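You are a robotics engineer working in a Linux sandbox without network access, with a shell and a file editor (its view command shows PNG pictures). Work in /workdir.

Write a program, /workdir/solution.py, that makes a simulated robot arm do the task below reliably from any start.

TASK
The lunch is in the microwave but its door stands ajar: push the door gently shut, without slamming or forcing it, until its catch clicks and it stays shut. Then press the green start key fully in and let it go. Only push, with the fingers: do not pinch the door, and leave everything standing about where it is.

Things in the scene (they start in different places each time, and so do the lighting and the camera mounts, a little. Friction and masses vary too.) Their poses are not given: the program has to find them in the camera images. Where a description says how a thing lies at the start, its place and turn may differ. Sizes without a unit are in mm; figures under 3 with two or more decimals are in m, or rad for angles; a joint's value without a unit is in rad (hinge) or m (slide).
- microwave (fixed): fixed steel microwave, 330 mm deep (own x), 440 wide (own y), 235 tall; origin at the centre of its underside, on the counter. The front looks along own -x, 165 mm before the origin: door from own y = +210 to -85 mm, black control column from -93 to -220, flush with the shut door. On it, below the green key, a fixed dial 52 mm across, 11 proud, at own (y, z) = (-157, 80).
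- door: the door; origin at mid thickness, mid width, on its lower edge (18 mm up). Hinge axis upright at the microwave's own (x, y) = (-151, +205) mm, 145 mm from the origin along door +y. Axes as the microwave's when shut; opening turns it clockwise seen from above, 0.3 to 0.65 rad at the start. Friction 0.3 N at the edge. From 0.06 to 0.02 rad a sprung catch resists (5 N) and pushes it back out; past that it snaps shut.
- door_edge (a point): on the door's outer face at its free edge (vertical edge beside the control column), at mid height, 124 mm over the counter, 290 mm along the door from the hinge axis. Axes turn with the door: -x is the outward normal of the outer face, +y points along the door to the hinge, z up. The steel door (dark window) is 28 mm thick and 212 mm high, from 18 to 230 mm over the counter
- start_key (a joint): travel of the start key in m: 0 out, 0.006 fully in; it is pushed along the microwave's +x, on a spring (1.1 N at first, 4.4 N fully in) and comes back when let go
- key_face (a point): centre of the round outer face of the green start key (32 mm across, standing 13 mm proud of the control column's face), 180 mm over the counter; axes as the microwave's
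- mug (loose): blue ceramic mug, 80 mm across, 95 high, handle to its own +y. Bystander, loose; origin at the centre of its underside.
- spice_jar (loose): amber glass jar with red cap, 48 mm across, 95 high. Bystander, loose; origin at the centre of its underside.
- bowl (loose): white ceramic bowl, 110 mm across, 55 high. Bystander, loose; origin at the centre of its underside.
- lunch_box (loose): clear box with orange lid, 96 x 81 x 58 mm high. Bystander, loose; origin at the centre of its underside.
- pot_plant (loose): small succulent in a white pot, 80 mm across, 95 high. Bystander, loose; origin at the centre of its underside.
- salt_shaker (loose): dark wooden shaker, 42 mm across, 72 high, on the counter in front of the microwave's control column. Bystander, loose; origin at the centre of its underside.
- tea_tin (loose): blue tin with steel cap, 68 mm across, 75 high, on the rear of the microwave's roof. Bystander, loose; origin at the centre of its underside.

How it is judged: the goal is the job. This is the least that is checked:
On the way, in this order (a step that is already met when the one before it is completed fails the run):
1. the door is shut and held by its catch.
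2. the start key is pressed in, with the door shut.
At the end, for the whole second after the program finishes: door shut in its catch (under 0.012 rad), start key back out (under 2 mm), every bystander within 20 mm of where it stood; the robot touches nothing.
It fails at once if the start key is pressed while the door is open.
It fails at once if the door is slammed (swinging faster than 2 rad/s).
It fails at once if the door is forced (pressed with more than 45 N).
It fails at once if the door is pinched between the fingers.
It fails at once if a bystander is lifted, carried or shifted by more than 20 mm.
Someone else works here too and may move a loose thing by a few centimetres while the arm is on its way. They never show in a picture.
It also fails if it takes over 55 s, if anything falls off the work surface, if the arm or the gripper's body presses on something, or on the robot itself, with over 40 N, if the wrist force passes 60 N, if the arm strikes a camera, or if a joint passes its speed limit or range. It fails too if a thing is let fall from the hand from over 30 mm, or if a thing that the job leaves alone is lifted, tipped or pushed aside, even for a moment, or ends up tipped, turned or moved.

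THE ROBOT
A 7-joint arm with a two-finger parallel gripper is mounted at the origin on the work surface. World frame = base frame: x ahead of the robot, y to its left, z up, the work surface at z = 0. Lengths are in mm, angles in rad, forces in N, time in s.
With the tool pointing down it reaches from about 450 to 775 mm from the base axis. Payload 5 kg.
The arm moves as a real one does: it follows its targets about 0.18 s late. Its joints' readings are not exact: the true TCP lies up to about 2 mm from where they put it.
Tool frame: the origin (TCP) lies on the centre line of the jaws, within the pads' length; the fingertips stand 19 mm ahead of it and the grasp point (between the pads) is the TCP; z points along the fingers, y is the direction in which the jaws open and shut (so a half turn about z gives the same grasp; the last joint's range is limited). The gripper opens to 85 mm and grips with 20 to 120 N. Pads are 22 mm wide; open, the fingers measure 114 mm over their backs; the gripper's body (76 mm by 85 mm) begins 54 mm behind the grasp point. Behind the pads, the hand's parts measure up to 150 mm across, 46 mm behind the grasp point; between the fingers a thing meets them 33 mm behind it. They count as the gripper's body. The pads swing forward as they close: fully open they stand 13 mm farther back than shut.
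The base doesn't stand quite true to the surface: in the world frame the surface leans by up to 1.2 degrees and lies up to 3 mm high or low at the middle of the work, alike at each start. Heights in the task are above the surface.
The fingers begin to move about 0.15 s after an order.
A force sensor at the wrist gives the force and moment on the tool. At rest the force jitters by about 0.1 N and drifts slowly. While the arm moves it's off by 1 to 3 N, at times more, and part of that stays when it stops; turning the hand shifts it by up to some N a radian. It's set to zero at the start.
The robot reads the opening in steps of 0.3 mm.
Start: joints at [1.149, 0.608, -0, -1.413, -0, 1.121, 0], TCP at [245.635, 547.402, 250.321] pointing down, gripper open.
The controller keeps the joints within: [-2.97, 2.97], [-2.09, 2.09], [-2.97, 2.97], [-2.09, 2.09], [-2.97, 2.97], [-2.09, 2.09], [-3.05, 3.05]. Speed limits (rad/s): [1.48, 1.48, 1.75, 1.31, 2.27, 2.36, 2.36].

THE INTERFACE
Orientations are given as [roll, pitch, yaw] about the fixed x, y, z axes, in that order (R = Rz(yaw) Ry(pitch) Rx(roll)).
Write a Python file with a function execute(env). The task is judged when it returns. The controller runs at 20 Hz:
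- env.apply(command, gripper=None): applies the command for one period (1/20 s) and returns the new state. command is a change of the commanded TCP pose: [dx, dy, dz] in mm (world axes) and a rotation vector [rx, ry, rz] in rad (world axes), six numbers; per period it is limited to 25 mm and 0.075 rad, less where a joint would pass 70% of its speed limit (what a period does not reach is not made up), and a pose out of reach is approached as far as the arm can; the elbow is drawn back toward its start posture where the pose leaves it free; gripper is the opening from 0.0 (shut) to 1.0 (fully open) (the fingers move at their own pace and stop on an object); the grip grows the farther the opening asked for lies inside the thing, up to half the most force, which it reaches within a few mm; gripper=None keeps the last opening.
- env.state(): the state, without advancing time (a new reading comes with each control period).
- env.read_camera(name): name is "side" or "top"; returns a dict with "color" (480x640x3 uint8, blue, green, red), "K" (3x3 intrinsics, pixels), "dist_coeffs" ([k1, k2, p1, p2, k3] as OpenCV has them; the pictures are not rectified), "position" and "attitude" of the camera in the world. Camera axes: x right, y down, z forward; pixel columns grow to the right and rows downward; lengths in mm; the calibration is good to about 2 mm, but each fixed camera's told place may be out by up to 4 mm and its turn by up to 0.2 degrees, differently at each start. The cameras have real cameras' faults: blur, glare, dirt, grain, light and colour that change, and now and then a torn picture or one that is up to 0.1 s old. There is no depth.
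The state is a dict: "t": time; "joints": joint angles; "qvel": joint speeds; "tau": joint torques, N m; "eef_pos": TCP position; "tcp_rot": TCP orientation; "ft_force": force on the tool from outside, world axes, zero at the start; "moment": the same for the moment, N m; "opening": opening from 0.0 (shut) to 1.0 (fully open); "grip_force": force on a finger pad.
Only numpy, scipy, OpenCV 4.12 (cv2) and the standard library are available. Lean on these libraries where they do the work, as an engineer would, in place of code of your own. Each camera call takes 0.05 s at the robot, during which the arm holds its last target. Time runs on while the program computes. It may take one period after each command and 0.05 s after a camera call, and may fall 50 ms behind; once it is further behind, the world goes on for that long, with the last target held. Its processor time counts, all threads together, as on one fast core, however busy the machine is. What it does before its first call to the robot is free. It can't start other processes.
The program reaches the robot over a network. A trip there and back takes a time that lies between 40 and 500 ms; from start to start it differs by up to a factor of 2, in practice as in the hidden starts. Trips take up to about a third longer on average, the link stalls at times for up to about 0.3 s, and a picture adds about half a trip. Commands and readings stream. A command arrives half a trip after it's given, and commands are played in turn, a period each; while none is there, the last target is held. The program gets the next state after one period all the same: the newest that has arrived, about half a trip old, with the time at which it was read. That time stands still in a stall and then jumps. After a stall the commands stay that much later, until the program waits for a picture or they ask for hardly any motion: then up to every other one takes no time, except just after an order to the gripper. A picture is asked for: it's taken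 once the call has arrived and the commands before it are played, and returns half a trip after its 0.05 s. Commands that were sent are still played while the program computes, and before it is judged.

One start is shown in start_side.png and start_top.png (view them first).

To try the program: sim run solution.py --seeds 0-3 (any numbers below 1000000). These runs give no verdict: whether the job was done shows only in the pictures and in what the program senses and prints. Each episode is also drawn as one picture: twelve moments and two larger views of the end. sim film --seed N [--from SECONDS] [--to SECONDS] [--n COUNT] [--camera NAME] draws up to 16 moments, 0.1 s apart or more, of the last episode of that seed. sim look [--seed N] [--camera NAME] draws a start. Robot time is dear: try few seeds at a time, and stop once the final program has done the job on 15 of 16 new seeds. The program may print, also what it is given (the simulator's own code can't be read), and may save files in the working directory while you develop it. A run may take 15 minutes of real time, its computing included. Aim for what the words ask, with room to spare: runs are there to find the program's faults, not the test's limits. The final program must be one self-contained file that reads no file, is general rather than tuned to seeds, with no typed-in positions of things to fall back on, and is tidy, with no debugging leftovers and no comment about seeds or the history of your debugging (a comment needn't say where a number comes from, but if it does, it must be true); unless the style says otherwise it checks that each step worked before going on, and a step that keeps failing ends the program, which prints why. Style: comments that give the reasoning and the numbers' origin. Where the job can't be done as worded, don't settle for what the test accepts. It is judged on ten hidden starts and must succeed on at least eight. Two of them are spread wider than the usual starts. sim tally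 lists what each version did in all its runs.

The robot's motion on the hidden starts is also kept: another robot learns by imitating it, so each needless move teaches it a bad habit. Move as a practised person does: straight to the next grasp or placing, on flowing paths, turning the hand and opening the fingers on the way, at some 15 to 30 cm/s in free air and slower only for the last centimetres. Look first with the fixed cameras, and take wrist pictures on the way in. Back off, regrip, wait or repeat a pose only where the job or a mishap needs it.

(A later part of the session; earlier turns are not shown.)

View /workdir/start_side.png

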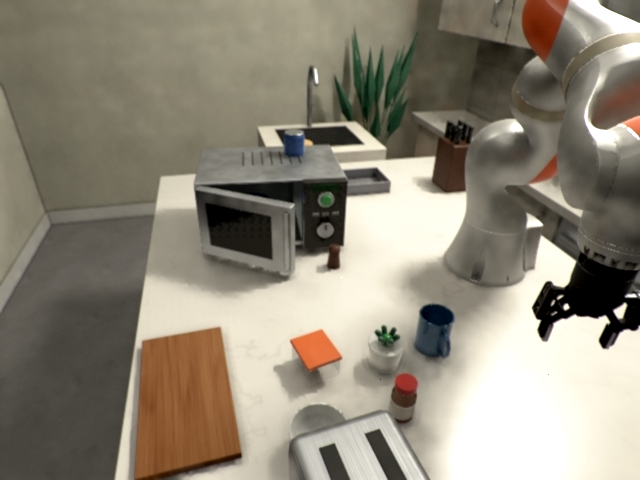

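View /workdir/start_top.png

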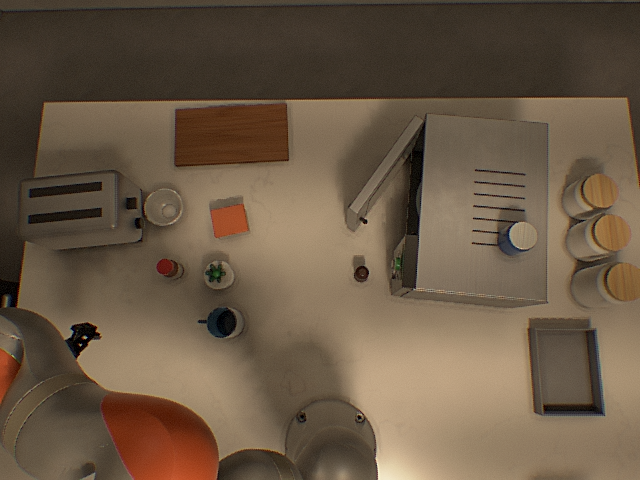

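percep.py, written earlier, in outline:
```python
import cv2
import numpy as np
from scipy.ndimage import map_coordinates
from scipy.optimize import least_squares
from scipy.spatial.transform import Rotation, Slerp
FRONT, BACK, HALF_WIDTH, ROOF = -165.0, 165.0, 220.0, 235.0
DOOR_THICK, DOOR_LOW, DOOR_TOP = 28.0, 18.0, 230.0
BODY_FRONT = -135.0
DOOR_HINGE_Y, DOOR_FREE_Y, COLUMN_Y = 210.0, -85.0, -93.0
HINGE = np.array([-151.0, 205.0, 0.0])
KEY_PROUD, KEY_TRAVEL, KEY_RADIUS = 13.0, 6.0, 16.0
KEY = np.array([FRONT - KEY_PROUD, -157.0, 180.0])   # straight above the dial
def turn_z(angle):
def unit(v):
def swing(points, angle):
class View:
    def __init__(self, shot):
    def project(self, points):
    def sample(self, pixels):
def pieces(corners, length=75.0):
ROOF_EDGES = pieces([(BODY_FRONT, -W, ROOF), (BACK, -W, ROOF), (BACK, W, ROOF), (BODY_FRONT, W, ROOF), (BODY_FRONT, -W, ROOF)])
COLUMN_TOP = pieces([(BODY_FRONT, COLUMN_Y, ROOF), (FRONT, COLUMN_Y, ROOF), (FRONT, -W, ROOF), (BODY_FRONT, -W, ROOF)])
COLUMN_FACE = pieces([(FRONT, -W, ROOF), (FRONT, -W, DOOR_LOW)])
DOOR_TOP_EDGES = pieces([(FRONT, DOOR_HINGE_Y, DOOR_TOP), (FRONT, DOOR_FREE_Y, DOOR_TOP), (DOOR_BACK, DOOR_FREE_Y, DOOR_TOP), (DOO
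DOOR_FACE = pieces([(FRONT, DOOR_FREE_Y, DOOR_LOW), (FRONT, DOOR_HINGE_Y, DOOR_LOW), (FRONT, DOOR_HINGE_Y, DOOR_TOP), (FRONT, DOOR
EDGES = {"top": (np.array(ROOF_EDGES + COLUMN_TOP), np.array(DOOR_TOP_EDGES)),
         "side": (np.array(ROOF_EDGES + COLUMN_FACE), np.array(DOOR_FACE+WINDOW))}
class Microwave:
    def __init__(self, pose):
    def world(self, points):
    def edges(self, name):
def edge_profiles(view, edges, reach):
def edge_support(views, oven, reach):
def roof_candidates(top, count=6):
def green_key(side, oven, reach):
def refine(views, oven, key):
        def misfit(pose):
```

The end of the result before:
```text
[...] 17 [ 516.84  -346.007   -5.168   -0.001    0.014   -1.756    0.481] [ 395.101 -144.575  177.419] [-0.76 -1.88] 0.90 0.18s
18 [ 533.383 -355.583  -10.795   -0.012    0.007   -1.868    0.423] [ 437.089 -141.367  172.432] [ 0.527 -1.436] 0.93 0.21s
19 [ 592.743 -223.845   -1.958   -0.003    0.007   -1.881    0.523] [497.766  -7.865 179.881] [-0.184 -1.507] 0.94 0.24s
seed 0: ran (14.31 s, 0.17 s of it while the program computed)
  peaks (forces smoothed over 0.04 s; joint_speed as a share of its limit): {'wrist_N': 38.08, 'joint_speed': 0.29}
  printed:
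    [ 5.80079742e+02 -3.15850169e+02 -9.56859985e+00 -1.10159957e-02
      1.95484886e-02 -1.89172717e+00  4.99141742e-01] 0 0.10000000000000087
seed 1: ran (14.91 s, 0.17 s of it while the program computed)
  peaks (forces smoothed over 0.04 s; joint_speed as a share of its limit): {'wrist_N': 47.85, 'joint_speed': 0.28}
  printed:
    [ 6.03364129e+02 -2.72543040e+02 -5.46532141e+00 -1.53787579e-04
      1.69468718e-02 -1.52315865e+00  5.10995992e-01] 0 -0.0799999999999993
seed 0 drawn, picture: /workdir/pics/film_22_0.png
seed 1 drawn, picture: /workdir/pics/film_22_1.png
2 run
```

```bash
cd /workdir; cat > pl.py <<'E'
import pickle,glob,sys
from percep import *
import matplotlib; matplotlib.use('Agg'); import matplotlib.pyplot as P
F=sorted(glob.glob('logs/*.pkl'))[-int(sys.argv[1]):]
f,A=P.subplots(len(F),2,figsize=(20,4.5*len(F)),squeeze=False)
for a,fn in zip(A,F):
    p,L=pickle.load(open(fn,'rb'));o=Microwave(p)
    c=(L[:,1:4]-p[:3])@o.R;m=(L[:,4:7]-p[:3])@o.R;f=L[:,7:10]@o.R
    a[0].plot(L[:,0],c[:,0]+165,L[:,0],m[:,0]+165);a[0].plot(L[:,0],-f[:,0],'k.-');a[0].plot(L[:,0],f[:,1:],lw=.5);a[0].set_ylim(-45,25);a[0].grid()
    a[1].plot(L[:,0],L[:,10:17]);a[1].grid()
P.tight_layout();P.savefig('pics/pl.png',dpi=90)
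E
python3 pl.py 2
```

View /workdir/pics/film_22_0.png

```text
Traceback (most recent call last):
  File "/workdir/pl.py", line 3, in <module>
    import matplotlib; matplotlib.use('Agg'); import matplotlib.pyplot as P
    ^^^^^^^^^^^^^^^^^
ModuleNotFoundError: No module named 'matplotlib'
```

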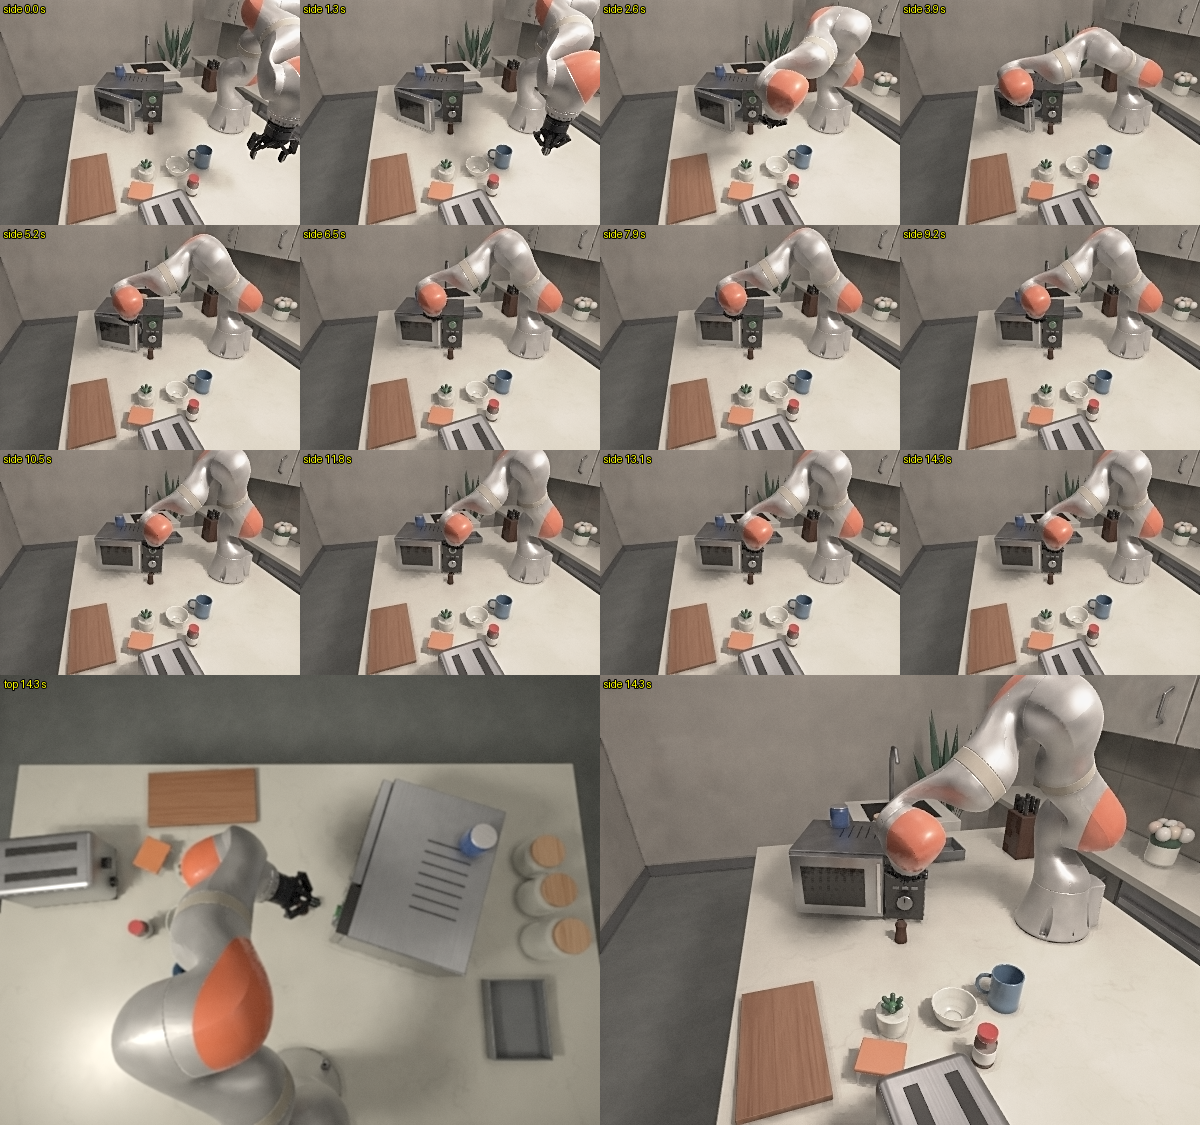

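```bash
cd /workdir; cat > pl.py <<'E'
import pickle,glob,sys
from percep import *
F=sorted(glob.glob('logs/*.pkl'))[-int(sys.argv[1]):]
ims=[]
for fn in F:
    p,L=pickle.load(open(fn,'rb'));o=Microwave(p)
    c=(L[:,1:4]-p[:3])@o.R;m=(L[:,4:7]-p[:3])@o.R;f=L[:,7:10]@o.R
    im=np.full((480,1900,3),255,np.uint8)
    X=lambda t:(t-1)*130; Y=lambda v:240-v*7
    for v in range(-30,35,5): cv2.line(im,(0,Y(v)),(1900,Y(v)),(220,220,220) if v else (120,120,120)); cv2.putText(im,str(v),(0,Y(v)),0,.4,(0,0,0))
    for t in range(1,16): cv2.line(im,(X(t),0),(X(t),480),(220,220,220)); cv2.putText(im,str(t),(X(t),470),0,.4,(0,0,0))
    for v,col in ((c[:,0]+165,(255,0,0)),(m[:,0]+165,(0,160,0)),(f[:,1],(200,200,0)),(f[:,2],(200,100,255)),(-f[:,0],(0,0,220))):
        cv2.polylines(im,[np.c_[X(L[:,0]),Y(v)].astype(np.int32)],False,col,1,16)
    ims.append(im)
    if len(sys.argv)>2:
        for i in range(len(L)):
            if m[i,0]>-200: print('%.3f cmd %.1f meas %.1f y %.1f z %.1f F %.1f %.1f %.1f'%(L[i,0],c[i,0]+165,m[i,0]+165,m[i,1],m[i,2],-f[i,0],f[i,1],f[i,2]))
    print(L[:,10:17].min(0).round(2),L[:,10:17].max(0).round(2))
cv2.imwrite('pics/pl.png',np.vstack(ims))
E
python3 pl.py 2; python3 pl.py 1 v
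```

View /workdir/pics/pl.png

```text
[ 0.31  0.57 -0.37 -1.72 -0.55  1.1  -0.94] [ 1.15  1.1   0.   -0.81  0.    1.65  0.  ]
[ 0.41  0.57 -0.39 -1.94 -0.66  0.96 -1.23] [ 1.15  0.89  0.   -1.2   0.    1.57  0.  ]
5.308 cmd -26.6 meas -34.5 y -40.4 z 205.0 F 1.0 0.3 0.1
5.367 cmd -26.2 meas -31.8 y -41.0 z 205.1 F 0.6 0.5 0.2
5.400 cmd -25.8 meas -30.6 y -41.2 z 205.0 F 0.3 0.4 -0.0
5.458 cmd -25.4 meas -29.0 y -41.5 z 205.0 F 0.7 0.5 0.1
5.517 cmd -25.0 meas -27.9 y -41.7 z 205.0 F 1.1 0.6 0.5
5.567 cmd -24.6 meas -27.2 y -41.8 z 205.0 F 1.5 1.2 0.6
5.617 cmd -24.2 meas -26.6 y -41.9 z 205.0 F 1.6 -0.0 0.2
5.658 cmd -23.8 meas -26.1 y -41.9 z 205.0 F 1.4 -0.1 0.3
5.717 cmd -23.4 meas -25.6 y -41.9 z 205.0 F 1.3 -0.3 -0.2
5.758 cmd -23.0 meas -25.2 y -41.9 z 205.0 F 1.5 -0.1 0.1
5.808 cmd -22.6 meas -24.8 y -41.9 z 205.0 F 1.0 -0.2 0.0
5.858 cmd -22.2 meas -24.4 y -41.9 z 205.0 F 1.1 0.1 -0.0
5.917 cmd -21.8 meas -23.9 y -42.0 z 205.0 F 1.4 -0.3 -0.1
5.958 cmd -21.4 meas -23.6 y -42.0 z 205.0 F 1.5 -0.3 -0.1
6.008 cmd -21.0 meas -23.2 y -42.0 z 205.0 F 1.4 -0.4 0.0
6.058 cmd -20.6 meas -22.8 y -42.0 z 205.0 F 1.2 0.1 0.2
6.117 cmd -20.2 meas -22.3 y -42.0 z 205.0 F 1.6 0.0 -0.0
6.167 cmd -19.8 meas -21.9 y -42.0 z 205.0 F 1.8 -0.6 0.0
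6.217 cmd -19.4 meas -21.5 y -42.0 z 205.0 F 3.2 -1.1 0.6
6.267 cmd -19.0 meas -21.2 y -42.0 z 205.0 F 3.9 -1.7 0.8
6.317 cmd -18.6 meas -20.8 y -42.0 z 205.0 F 4.5 -2.3 0.6
6.367 cmd -18.2 meas -20.4 y -42.0 z 205.0 F 5.0 -2.7 0.8
6.400 cmd -17.8 meas -20.2 y -42.0 z 205.0 F 5.7 -2.9 1.7
6.467 cmd -17.4 meas -19.7 y -42.1 z 205.0 F 6.2 -3.1 1.5
6.517 cmd -17.0 meas -19.3 y -42.1 z 205.0 F 6.2 -3.3 2.0
6.567 cmd -16.6 meas -18.9 y -42.1 z 205.0 F 7.0 -3.5 2.0
6.608 cmd -16.2 meas -18.6 y -42.1 z 205.0 F 7.0 -3.8 2.0
6.650 cmd -15.8 meas -18.2 y -42.2 z 205.0 F 7.1 -4.0 2.5
6.708 cmd -15.4 meas -17.8 y -42.2 z 205.0 F 6.8 -4.4 2.6
6.767 cmd -15.0 meas -17.3 y -42.1 z 204.9 F 5.9 -3.7 1.3
6.808 cmd -14.6 meas -16.9 y -42.1 z 204.9 F 5.6 -2.4 0.4
6.858 cmd -14.2 meas -16.5 y -42.1 z 204.9 F 5.5 -2.3 0.4
6.917 cmd -13.8 meas -16.1 y -42.1 z 204.9 F 5.0 -2.5 -0.0
6.967 cmd -13.4 meas -15.7 y -42.1 z 204.9 F 4.6 -2.2 0.7
7.017 cmd -13.0 meas -15.2 y -42.1 z 204.9 F 4.0 -1.6 0.3
7.058 cmd -12.6 meas -14.9 y -42.1 z 204.9 F 4.2 -1.9 -0.3
7.108 cmd -12.2 meas -14.5 y -42.1 z 204.9 F 4.3 -2.0 -0.1
7.167 cmd -11.8 meas -14.0 y -42.0 z 204.9 F 3.3 -1.5 -0.5
7.208 cmd -11.4 meas -13.6 y -42.0 z 204.9 F 2.5 -1.2 -0.4
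7.267 cmd -11.0 meas -13.2 y -42.0 z 205.0 F 2.3 -0.9 -0.3
7.308 cmd -10.6 meas -12.8 y -42.0 z 205.0 F 1.4 -0.2 0.2
7.358 cmd -10.2 meas -12.4 y -42.0 z 205.0 F 1.0 -0.3 0.3
7.417 cmd -9.8 meas -11.9 y -42.0 z 205.0 F 0.7 0.1 0.0
7.467 cmd -9.4 meas -11.5 y -41.9 z 205.0 F 0.7 0.2 0.3
7.517 cmd -9.0 meas -11.1 y -41.9 z 205.0 F 1.0 -0.1 0.3
7.567 cmd -8.6 meas -10.7 y -41.9 z 205.0 F 1.0 -0.2 0.0
7.608 cmd -8.2 meas -10.3 y -41.9 z 205.0 F 1.2 0.2 -0.2
7.667 cmd -7.8 meas -9.9 y -41.9 z 205.0 F 0.5 0.5 0.0
7.717 cmd -7.4 meas -9.5 y -41.9 z 205.0 F 1.0 0.6 0.4
7.758 cmd -7.0 meas -9.1 y -41.9 z 205.0 F 0.6 0.7 0.6
7.817 cmd -6.6 meas -8.7 y -42.0 z 205.0 F 1.0 0.3 0.8
7.867 cmd -6.2 meas -8.3 y -41.9 z 205.0 F 1.0 0.4 0.1
7.917 cmd -5.8 meas -7.9 y -41.9 z 205.0 F 0.7 0.2 0.2
7.967 cmd -5.4 meas -7.5 y -41.9 z 205.0 F 0.7 1.0 0.3
8.017 cmd -5.0 meas -7.1 y -41.9 z 205.0 F 3.8 0.3 1.1
8.067 cmd -4.6 meas -6.9 y -41.9 z 205.0 F 11.2 -2.1 4.0
8.117 cmd -4.2 meas -6.8 y -41.9 z 204.9 F 16.6 -3.8 6.6
8.167 cmd -4.2 meas -6.7 y -41.9 z 204.9 F 22.4 -5.2 8.8
8.200 cmd -4.2 meas -6.6 y -41.8 z 204.9 F 26.5 -6.1 10.3
8.258 cmd -4.2 meas -6.5 y -41.8 z 204.9 F 32.8 -7.9 13.4
8.308 cmd -4.2 meas -6.4 y -41.8 z 204.9 F 37.1 -9.3 15.4
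8.367 cmd -4.2 meas -6.4 y -41.8 z 204.9 F 39.8 -11.1 16.6
8.417 cmd -4.2 meas -6.4 y -41.8 z 204.9 F 41.4 -11.4 17.2
8.458 cmd -4.2 meas -6.3 y -41.8 z 204.9 F 42.1 -11.3 17.6
8.517 cmd -4.2 meas -6.3 y -41.8 z 204.9 F 42.9 -12.4 17.8
8.567 cmd -4.6 meas -6.3 y -41.8 z 204.9 F 43.2 -12.7 18.0
8.617 cmd -6.1 meas -6.3 y -41.8 z 204.9 F 43.5 -12.5 18.3
8.667 cmd -8.5 meas -6.3 y -41.8 z 204.9 F 43.4 -12.4 18.3
8.717 cmd -11.9 meas -6.5 y -41.8 z 204.9 F 41.1 -11.7 17.3
8.767 cmd -16.1 meas -6.6 y -41.8 z 204.9 F 32.1 -8.9 14.0
8.817 cmd -21.0 meas -7.0 y -41.9 z 204.9 F 13.6 -3.8 6.7
8.858 cmd -26.1 meas -7.5 y -42.1 z 205.0 F -0.8 0.2 0.6
8.908 cmd -30.6 meas -9.2 y -42.4 z 204.9 F -0.5 -0.1 -0.5
8.958 cmd -34.5 meas -12.2 y -43.1 z 204.8 F 0.4 0.3 -0.2
9.008 cmd -37.8 meas -15.8 y -44.4 z 204.5 F 0.2 0.7 -0.9
9.058 cmd -40.6 meas -20.0 y -46.3 z 204.0 F 0.2 2.1 -0.3
9.117 cmd -42.9 meas -25.0 y -49.3 z 203.3 F 0.7 0.7 0.6
9.167 cmd -44.7 meas -29.0 y -52.7 z 202.6 F 1.0 0.9 -0.1
9.217 cmd -46.1 meas -32.8 y -56.6 z 201.7 F 1.3 1.2 0.7
10.167 cmd -24.6 meas -32.7 y -152.1 z 181.1 F 1.1 -0.1 0.8
10.217 cmd -24.2 meas -30.4 y -153.9 z 180.7 F -0.1 0.4 0.2
10.250 cmd -23.8 meas -29.2 y -154.7 z 180.5 F 0.6 0.2 0.2
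10.317 cmd -23.4 meas -27.2 y -155.8 z 180.3 F 0.2 0.7 0.0
10.367 cmd -23.0 meas -26.2 y -156.2 z 180.2 F 0.6 0.5 0.3
10.408 cmd -22.6 meas -25.5 y -156.5 z 180.1 F 0.6 0.5 0.1
10.458 cmd -22.2 meas -24.8 y -156.7 z 180.1 F 1.1 0.7 0.3
10.517 cmd -21.8 meas -24.1 y -156.8 z 180.0 F 0.9 0.8 0.2
10.558 cmd -21.4 meas -23.7 y -156.9 z 180.0 F 1.0 0.5 -0.3
10.617 cmd -21.0 meas -23.2 y -156.9 z 180.0 F 1.1 1.1 -0.3
10.667 cmd -20.6 meas -22.8 y -157.0 z 180.0 F 1.1 0.5 0.1
10.717 cmd -20.2 meas -22.3 y -157.0 z 180.0 F 0.9 0.4 0.1
10.767 cmd -19.8 meas -21.9 y -157.0 z 180.0 F 0.9 0.5 -0.2
10.817 cmd -19.4 meas -21.5 y -157.0 z 180.0 F 1.2 0.5 -0.0
10.867 cmd -19.0 meas -21.1 y -157.0 z 180.0 F 1.2 0.5 0.1
10.917 cmd -18.6 meas -20.7 y -157.0 z 180.0 F 1.2 0.9 -0.0
10.967 cmd -18.2 meas -20.3 y -157.0 z 180.0 F 1.2 0.7 0.2
11.008 cmd -17.8 meas -20.0 y -157.0 z 180.0 F 1.0 0.5 -0.2
11.067 cmd -17.4 meas -19.6 y -157.0 z 180.0 F 2.6 0.3 0.3
11.108 cmd -17.0 meas -19.2 y -157.0 z 180.0 F 2.7 0.3 0.3
11.167 cmd -16.6 meas -18.8 y -157.0 z 180.0 F 2.4 0.5 0.4
11.200 cmd -16.2 meas -18.5 y -157.0 z 180.0 F 2.8 0.2 0.7
11.267 cmd -15.8 meas -18.0 y -157.0 z 180.0 F 2.9 0.1 0.3
11.317 cmd -15.4 meas -17.6 y -157.0 z 180.0 F 3.6 0.1 0.8
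11.367 cmd -15.0 meas -17.2 y -157.0 z 180.0 F 3.5 0.4 0.9
11.417 cmd -14.6 meas -16.8 y -157.0 z 180.0 F 3.7 0.2 0.7
11.467 cmd -14.2 meas -16.4 y -157.0 z 180.0 F 3.6 0.4 0.8
11.517 cmd -13.8 meas -16.0 y -157.0 z 180.0 F 3.7 0.2 1.2
11.567 cmd -13.4 meas -15.6 y -157.0 z 180.0 F 4.2 -0.0 0.8
11.617 cmd -13.0 meas -15.3 y -156.9 z 180.0 F 4.5 -0.5 1.0
11.667 cmd -12.6 meas -14.9 y -157.0 z 180.0 F 4.2 -0.4 0.9
11.708 cmd -12.2 meas -14.5 y -156.9 z 180.0 F 4.5 -0.3 1.1
11.767 cmd -11.8 meas -14.1 y -156.9 z 180.0 F 5.2 -0.2 1.2
11.817 cmd -11.4 meas -13.7 y -156.9 z 180.0 F 5.3 -0.5 1.3
11.858 cmd -11.0 meas -13.4 y -156.9 z 180.0 F 9.5 -1.3 2.8
11.917 cmd -10.6 meas -13.2 y -156.9 z 179.9 F 14.9 -2.4 4.5
11.958 cmd -10.6 meas -13.0 y -156.8 z 179.9 F 18.3 -3.0 6.2
12.017 cmd -10.6 meas -12.7 y -156.8 z 179.9 F 23.4 -3.9 7.9
12.058 cmd -10.6 meas -12.5 y -156.7 z 179.8 F 27.3 -5.1 9.7
12.117 cmd -10.6 meas -12.3 y -156.7 z 179.8 F 31.5 -6.2 11.3
12.167 cmd -10.6 meas -12.2 y -156.7 z 179.8 F 33.7 -6.9 12.1
12.217 cmd -10.6 meas -12.2 y -156.7 z 179.8 F 35.2 -7.1 13.0
12.267 cmd -10.6 meas -12.1 y -156.7 z 179.8 F 36.0 -7.7 13.4
12.317 cmd -10.6 meas -12.1 y -156.7 z 179.8 F 36.5 -8.0 13.8
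12.358 cmd -11.1 meas -12.1 y -156.7 z 179.8 F 36.9 -7.9 13.9
12.417 cmd -12.4 meas -12.1 y -156.7 z 179.8 F 36.8 -8.1 14.2
12.467 cmd -14.7 meas -12.1 y -156.7 z 179.8 F 36.9 -8.1 14.2
12.508 cmd -18.0 meas -12.1 y -156.7 z 179.8 F 35.9 -8.0 14.0
12.558 cmd -22.1 meas -12.4 y -156.7 z 179.8 F 31.3 -6.7 12.2
12.617 cmd -27.1 meas -13.1 y -156.8 z 179.8 F 18.7 -4.2 7.5
12.667 cmd -32.8 meas -14.1 y -156.9 z 179.9 F 4.0 -1.0 2.5
12.717 cmd -38.5 meas -16.0 y -157.0 z 180.0 F 2.5 -0.9 1.2
12.767 cmd -43.7 meas -19.0 y -157.0 z 180.0 F 1.0 -0.9 0.5
12.808 cmd -48.2 meas -22.1 y -157.0 z 180.0 F 0.4 0.5 -0.1
12.867 cmd -52.0 meas -27.3 y -156.9 z 180.0 F 0.4 1.0 -0.3
12.917 cmd -55.1 meas -32.2 y -156.9 z 180.0 F 0.9 1.2 0.9
[ 0.41  0.57 -0.39 -1.94 -0.66  0.96 -1.23] [ 1.15  0.89  0.   -1.2   0.    1.57  0.  ]
```

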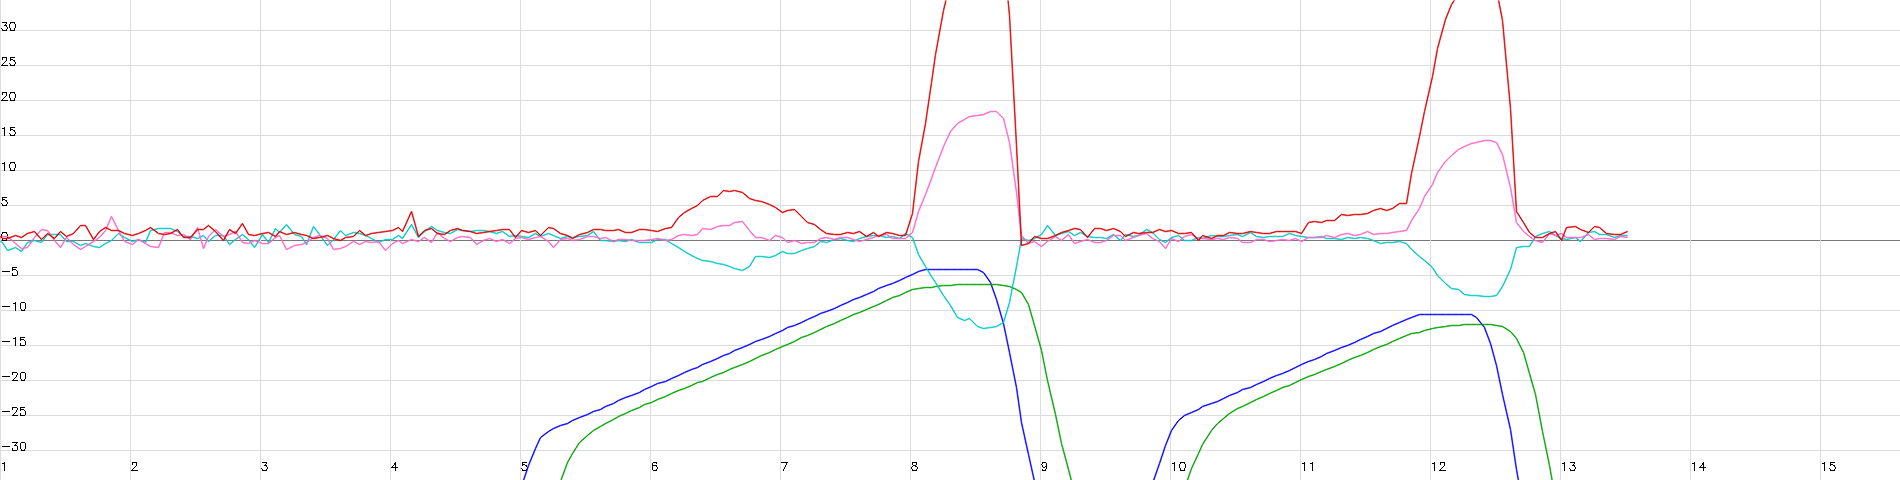

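```bash
cd /workdir; python3 pl.py 2 v | awk '/^\[/{exit} {print}' | awk '$5>-28' | cut -c1-70
```

```bash
cd /workdir; sim film --seed 1 --from 7.5 --to 12.5 --n 4 --camera top
```

```text
5.958 cmd -24.6 meas -27.3 y -41.8 z 205.0 F -0.0 0.3 -0.6
6.008 cmd -24.2 meas -26.7 y -41.8 z 205.0 F 0.5 -0.1 -0.5
6.050 cmd -23.8 meas -26.2 y -41.9 z 205.0 F 0.3 -0.3 -0.4
6.100 cmd -23.4 meas -25.8 y -41.9 z 205.0 F 1.8 -0.6 -0.2
6.150 cmd -23.0 meas -25.4 y -41.9 z 205.0 F 2.2 -0.8 0.1
6.200 cmd -22.6 meas -25.0 y -41.9 z 205.0 F 2.9 -1.2 0.6
6.250 cmd -22.2 meas -24.6 y -42.0 z 205.0 F 3.3 -1.9 0.8
6.300 cmd -21.8 meas -24.2 y -42.0 z 205.0 F 3.8 -2.4 1.0
6.350 cmd -21.4 meas -23.9 y -42.0 z 205.0 F 4.7 -2.7 1.7
6.400 cmd -21.0 meas -23.5 y -42.0 z 205.0 F 4.9 -3.1 1.5
6.450 cmd -20.6 meas -23.1 y -42.0 z 205.0 F 5.4 -3.7 1.9
6.500 cmd -20.2 meas -22.7 y -42.1 z 205.0 F 5.5 -4.3 2.2
6.558 cmd -19.8 meas -22.3 y -42.1 z 205.0 F 5.1 -4.8 2.2
6.600 cmd -19.4 meas -21.9 y -42.1 z 205.0 F 5.5 -4.9 2.5
6.650 cmd -19.0 meas -21.5 y -42.1 z 205.0 F 5.4 -4.4 1.5
6.692 cmd -18.6 meas -21.2 y -42.1 z 205.0 F 4.7 -3.5 1.4
6.750 cmd -18.2 meas -20.7 y -42.1 z 205.0 F 4.3 -3.8 1.1
6.800 cmd -17.8 meas -20.3 y -42.1 z 205.0 F 4.1 -4.1 0.5
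6.842 cmd -17.4 meas -19.9 y -42.1 z 205.0 F 3.9 -3.8 -0.1
6.892 cmd -17.0 meas -19.5 y -42.1 z 204.9 F 3.4 -3.2 0.1
6.950 cmd -16.6 meas -19.0 y -42.1 z 204.9 F 3.1 -3.5 -0.1
7.000 cmd -16.2 meas -18.6 y -42.1 z 204.9 F 2.6 -2.6 -0.9
7.050 cmd -15.8 meas -18.2 y -42.1 z 204.9 F 1.6 -2.2 -0.7
7.108 cmd -15.4 meas -17.7 y -42.0 z 204.9 F 1.6 -2.2 -1.0
7.142 cmd -15.0 meas -17.4 y -42.0 z 204.9 F 1.5 -1.5 -0.7
7.192 cmd -14.6 meas -17.0 y -42.0 z 204.9 F 1.0 -0.8 -0.7
7.250 cmd -14.2 meas -16.5 y -42.0 z 205.0 F 0.5 -0.4 -1.5
7.292 cmd -13.8 meas -16.1 y -42.0 z 205.0 F 0.4 -0.6 -1.3
7.350 cmd -13.4 meas -15.6 y -42.0 z 205.0 F -0.1 0.2 -0.7
7.400 cmd -13.0 meas -15.2 y -42.0 z 205.0 F -0.2 -0.1 -0.6
7.450 cmd -12.6 meas -14.8 y -42.0 z 205.0 F -0.2 0.1 -1.0
7.492 cmd -12.2 meas -14.5 y -41.9 z 205.0 F -0.1 0.1 -0.8
7.550 cmd -11.8 meas -14.0 y -42.0 z 205.0 F 0.2 0.2 -0.9
7.592 cmd -11.4 meas -13.7 y -42.0 z 205.0 F 0.1 0.1 -1.1
7.650 cmd -11.0 meas -13.2 y -42.0 z 205.0 F -0.1 0.0 -1.0
7.700 cmd -10.6 meas -12.8 y -42.0 z 205.0 F 0.2 0.0 -1.1
7.750 cmd -10.2 meas -12.4 y -42.0 z 205.0 F 0.2 -0.2 -1.1
7.800 cmd -9.8 meas -12.0 y -42.0 z 205.0 F 0.5 0.1 -1.0
7.850 cmd -9.4 meas -11.6 y -41.9 z 205.0 F 0.1 0.2 -0.8
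7.900 cmd -9.0 meas -11.2 y -42.0 z 205.0 F 0.4 -0.1 -0.7
7.950 cmd -8.6 meas -10.8 y -41.9 z 205.0 F 3.6 -0.8 -0.2
8.000 cmd -8.2 meas -10.7 y -41.9 z 205.0 F 8.2 -2.7 2.1
8.050 cmd -7.8 meas -10.6 y -41.9 z 205.0 F 12.8 -4.1 3.4
8.100 cmd -7.8 meas -10.5 y -41.9 z 205.0 F 17.3 -5.3 5.4
8.150 cmd -7.8 meas -10.4 y -41.9 z 204.9 F 21.3 -6.9 7.0
8.200 cmd -7.8 meas -10.3 y -41.9 z 204.9 F 25.6 -8.1 8.7
8.250 cmd -7.8 meas -10.2 y -41.8 z 204.9 F 28.7 -9.0 10.2
8.300 cmd -7.8 meas -10.2 y -41.8 z 204.9 F 30.9 -9.7 10.8
8.350 cmd -7.8 meas -10.2 y -41.8 z 204.9 F 31.9 -10.3 11.7
8.400 cmd -7.8 meas -10.2 y -41.8 z 204.9 F 32.7 -10.4 11.8
8.450 cmd -7.8 meas -10.1 y -41.8 z 204.9 F 33.4 -10.7 12.3
8.500 cmd -8.2 meas -10.1 y -41.9 z 204.9 F 33.7 -10.8 12.3
8.558 cmd -9.7 meas -10.1 y -41.9 z 204.9 F 33.9 -11.7 12.5
8.592 cmd -12.1 meas -10.1 y -41.9 z 204.9 F 33.9 -12.1 12.2
8.650 cmd -15.5 meas -10.2 y -41.9 z 204.9 F 32.3 -10.8 11.9
8.700 cmd -19.7 meas -10.4 y -41.9 z 204.9 F 27.9 -9.5 10.2
8.750 cmd -24.6 meas -10.6 y -41.9 z 205.0 F 16.4 -5.4 5.7
8.800 cmd -29.6 meas -11.1 y -42.1 z 205.0 F -0.4 0.9 -0.8
8.842 cmd -34.0 meas -12.1 y -42.3 z 205.0 F -1.4 -0.1 -1.0
8.892 cmd -37.8 meas -14.6 y -42.9 z 204.8 F -1.6 0.1 -0.8
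8.958 cmd -41.0 meas -19.4 y -44.4 z 204.5 F -1.9 0.4 -0.7
9.000 cmd -43.6 meas -22.8 y -45.9 z 204.1 F -1.3 0.4 0.1
9.050 cmd -45.7 meas -27.0 y -48.5 z 203.5 F -1.3 -0.2 -0.5
10.250 cmd -23.4 meas -27.7 y -155.6 z 180.3 F -0.7 -1.0 -0.8
10.300 cmd -23.0 meas -26.5 y -156.2 z 180.2 F -0.7 0.0 -0.5
10.350 cmd -22.6 meas -25.6 y -156.4 z 180.2 F -0.8 -0.0 -0.9
10.400 cmd -22.2 meas -24.9 y -156.7 z 180.1 F -0.1 -0.5 -0.7
10.450 cmd -21.8 meas -24.3 y -156.8 z 180.1 F 0.2 -0.4 -1.1
10.500 cmd -21.4 meas -23.8 y -156.9 z 180.0 F 1.3 0.1 -0.1
10.542 cmd -21.0 meas -23.5 y -156.9 z 180.0 F 1.4 0.4 -0.0
10.608 cmd -20.6 meas -22.9 y -156.9 z 180.0 F 1.4 0.5 0.1
10.650 cmd -20.2 meas -22.6 y -156.9 z 180.0 F 1.7 0.7 0.6
10.708 cmd -19.8 meas -22.1 y -156.9 z 180.0 F 1.9 0.5 0.7
10.750 cmd -19.4 meas -21.8 y -156.9 z 180.0 F 2.0 0.1 0.8
10.800 cmd -19.0 meas -21.4 y -156.9 z 180.0 F 2.1 0.0 0.8
10.850 cmd -18.6 meas -21.0 y -156.9 z 180.0 F 2.5 -0.0 0.8
10.900 cmd -18.2 meas -20.6 y -156.9 z 180.0 F 3.0 0.2 1.1
10.950 cmd -17.8 meas -20.3 y -156.9 z 180.0 F 3.1 0.2 0.8
11.000 cmd -17.4 meas -19.9 y -156.9 z 180.0 F 3.4 0.2 0.6
11.050 cmd -17.0 meas -19.5 y -156.9 z 180.0 F 3.7 0.1 1.1
11.108 cmd -16.6 meas -19.0 y -156.9 z 180.0 F 3.3 -0.4 0.9
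11.150 cmd -16.2 meas -18.7 y -156.9 z 180.0 F 3.7 -0.7 0.9
11.200 cmd -15.8 meas -18.3 y -156.9 z 180.0 F 4.1 -0.8 1.0
11.250 cmd -15.4 meas -17.9 y -156.9 z 180.0 F 5.6 -0.9 1.8
11.292 cmd -15.0 meas -17.8 y -156.9 z 180.0 F 9.8 -2.5 3.5
11.342 cmd -15.0 meas -17.6 y -156.8 z 180.0 F 14.0 -3.8 5.1
11.400 cmd -15.0 meas -17.4 y -156.8 z 180.0 F 18.4 -5.1 7.4
11.450 cmd -15.0 meas -17.2 y -156.8 z 179.9 F 22.5 -6.4 8.7
11.500 cmd -15.0 meas -17.1 y -156.7 z 179.9 F 25.8 -7.5 10.0
11.550 cmd -15.0 meas -17.0 y -156.7 z 179.9 F 28.1 -8.0 11.3
11.600 cmd -15.0 meas -17.0 y -156.7 z 179.9 F 29.1 -8.6 11.9
11.650 cmd -15.0 meas -16.9 y -156.7 z 179.9 F 30.0 -9.0 12.5
11.700 cmd -15.0 meas -16.9 y -156.7 z 179.9 F 30.3 -9.3 12.6
11.750 cmd -15.5 meas -16.9 y -156.7 z 179.9 F 30.5 -9.2 12.9
11.800 cmd -16.8 meas -16.9 y -156.7 z 179.9 F 31.0 -9.3 13.1
11.850 cmd -19.1 meas -16.9 y -156.7 z 179.9 F 30.9 -9.5 13.0
11.900 cmd -22.4 meas -16.9 y -156.7 z 179.9 F 30.1 -9.0 12.6
11.950 cmd -26.5 meas -17.1 y -156.7 z 179.9 F 26.2 -7.6 10.8
12.000 cmd -31.5 meas -17.6 y -156.8 z 180.0 F 17.3 -5.5 7.2
12.050 cmd -37.2 meas -18.2 y -156.9 z 180.0 F 3.1 -1.9 0.7
12.100 cmd -42.9 meas -19.7 y -156.9 z 180.0 F 2.1 -0.6 -0.4
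12.150 cmd -48.1 meas -22.4 y -156.9 z 180.0 F 0.9 0.6 -0.9
12.192 cmd -52.6 meas -25.2 y -156.9 z 180.0 F -1.5 0.0 -1.0
```

```text
picture: /workdir/pics/part_0_1.png
```

View /workdir/pics/part_0_1.png

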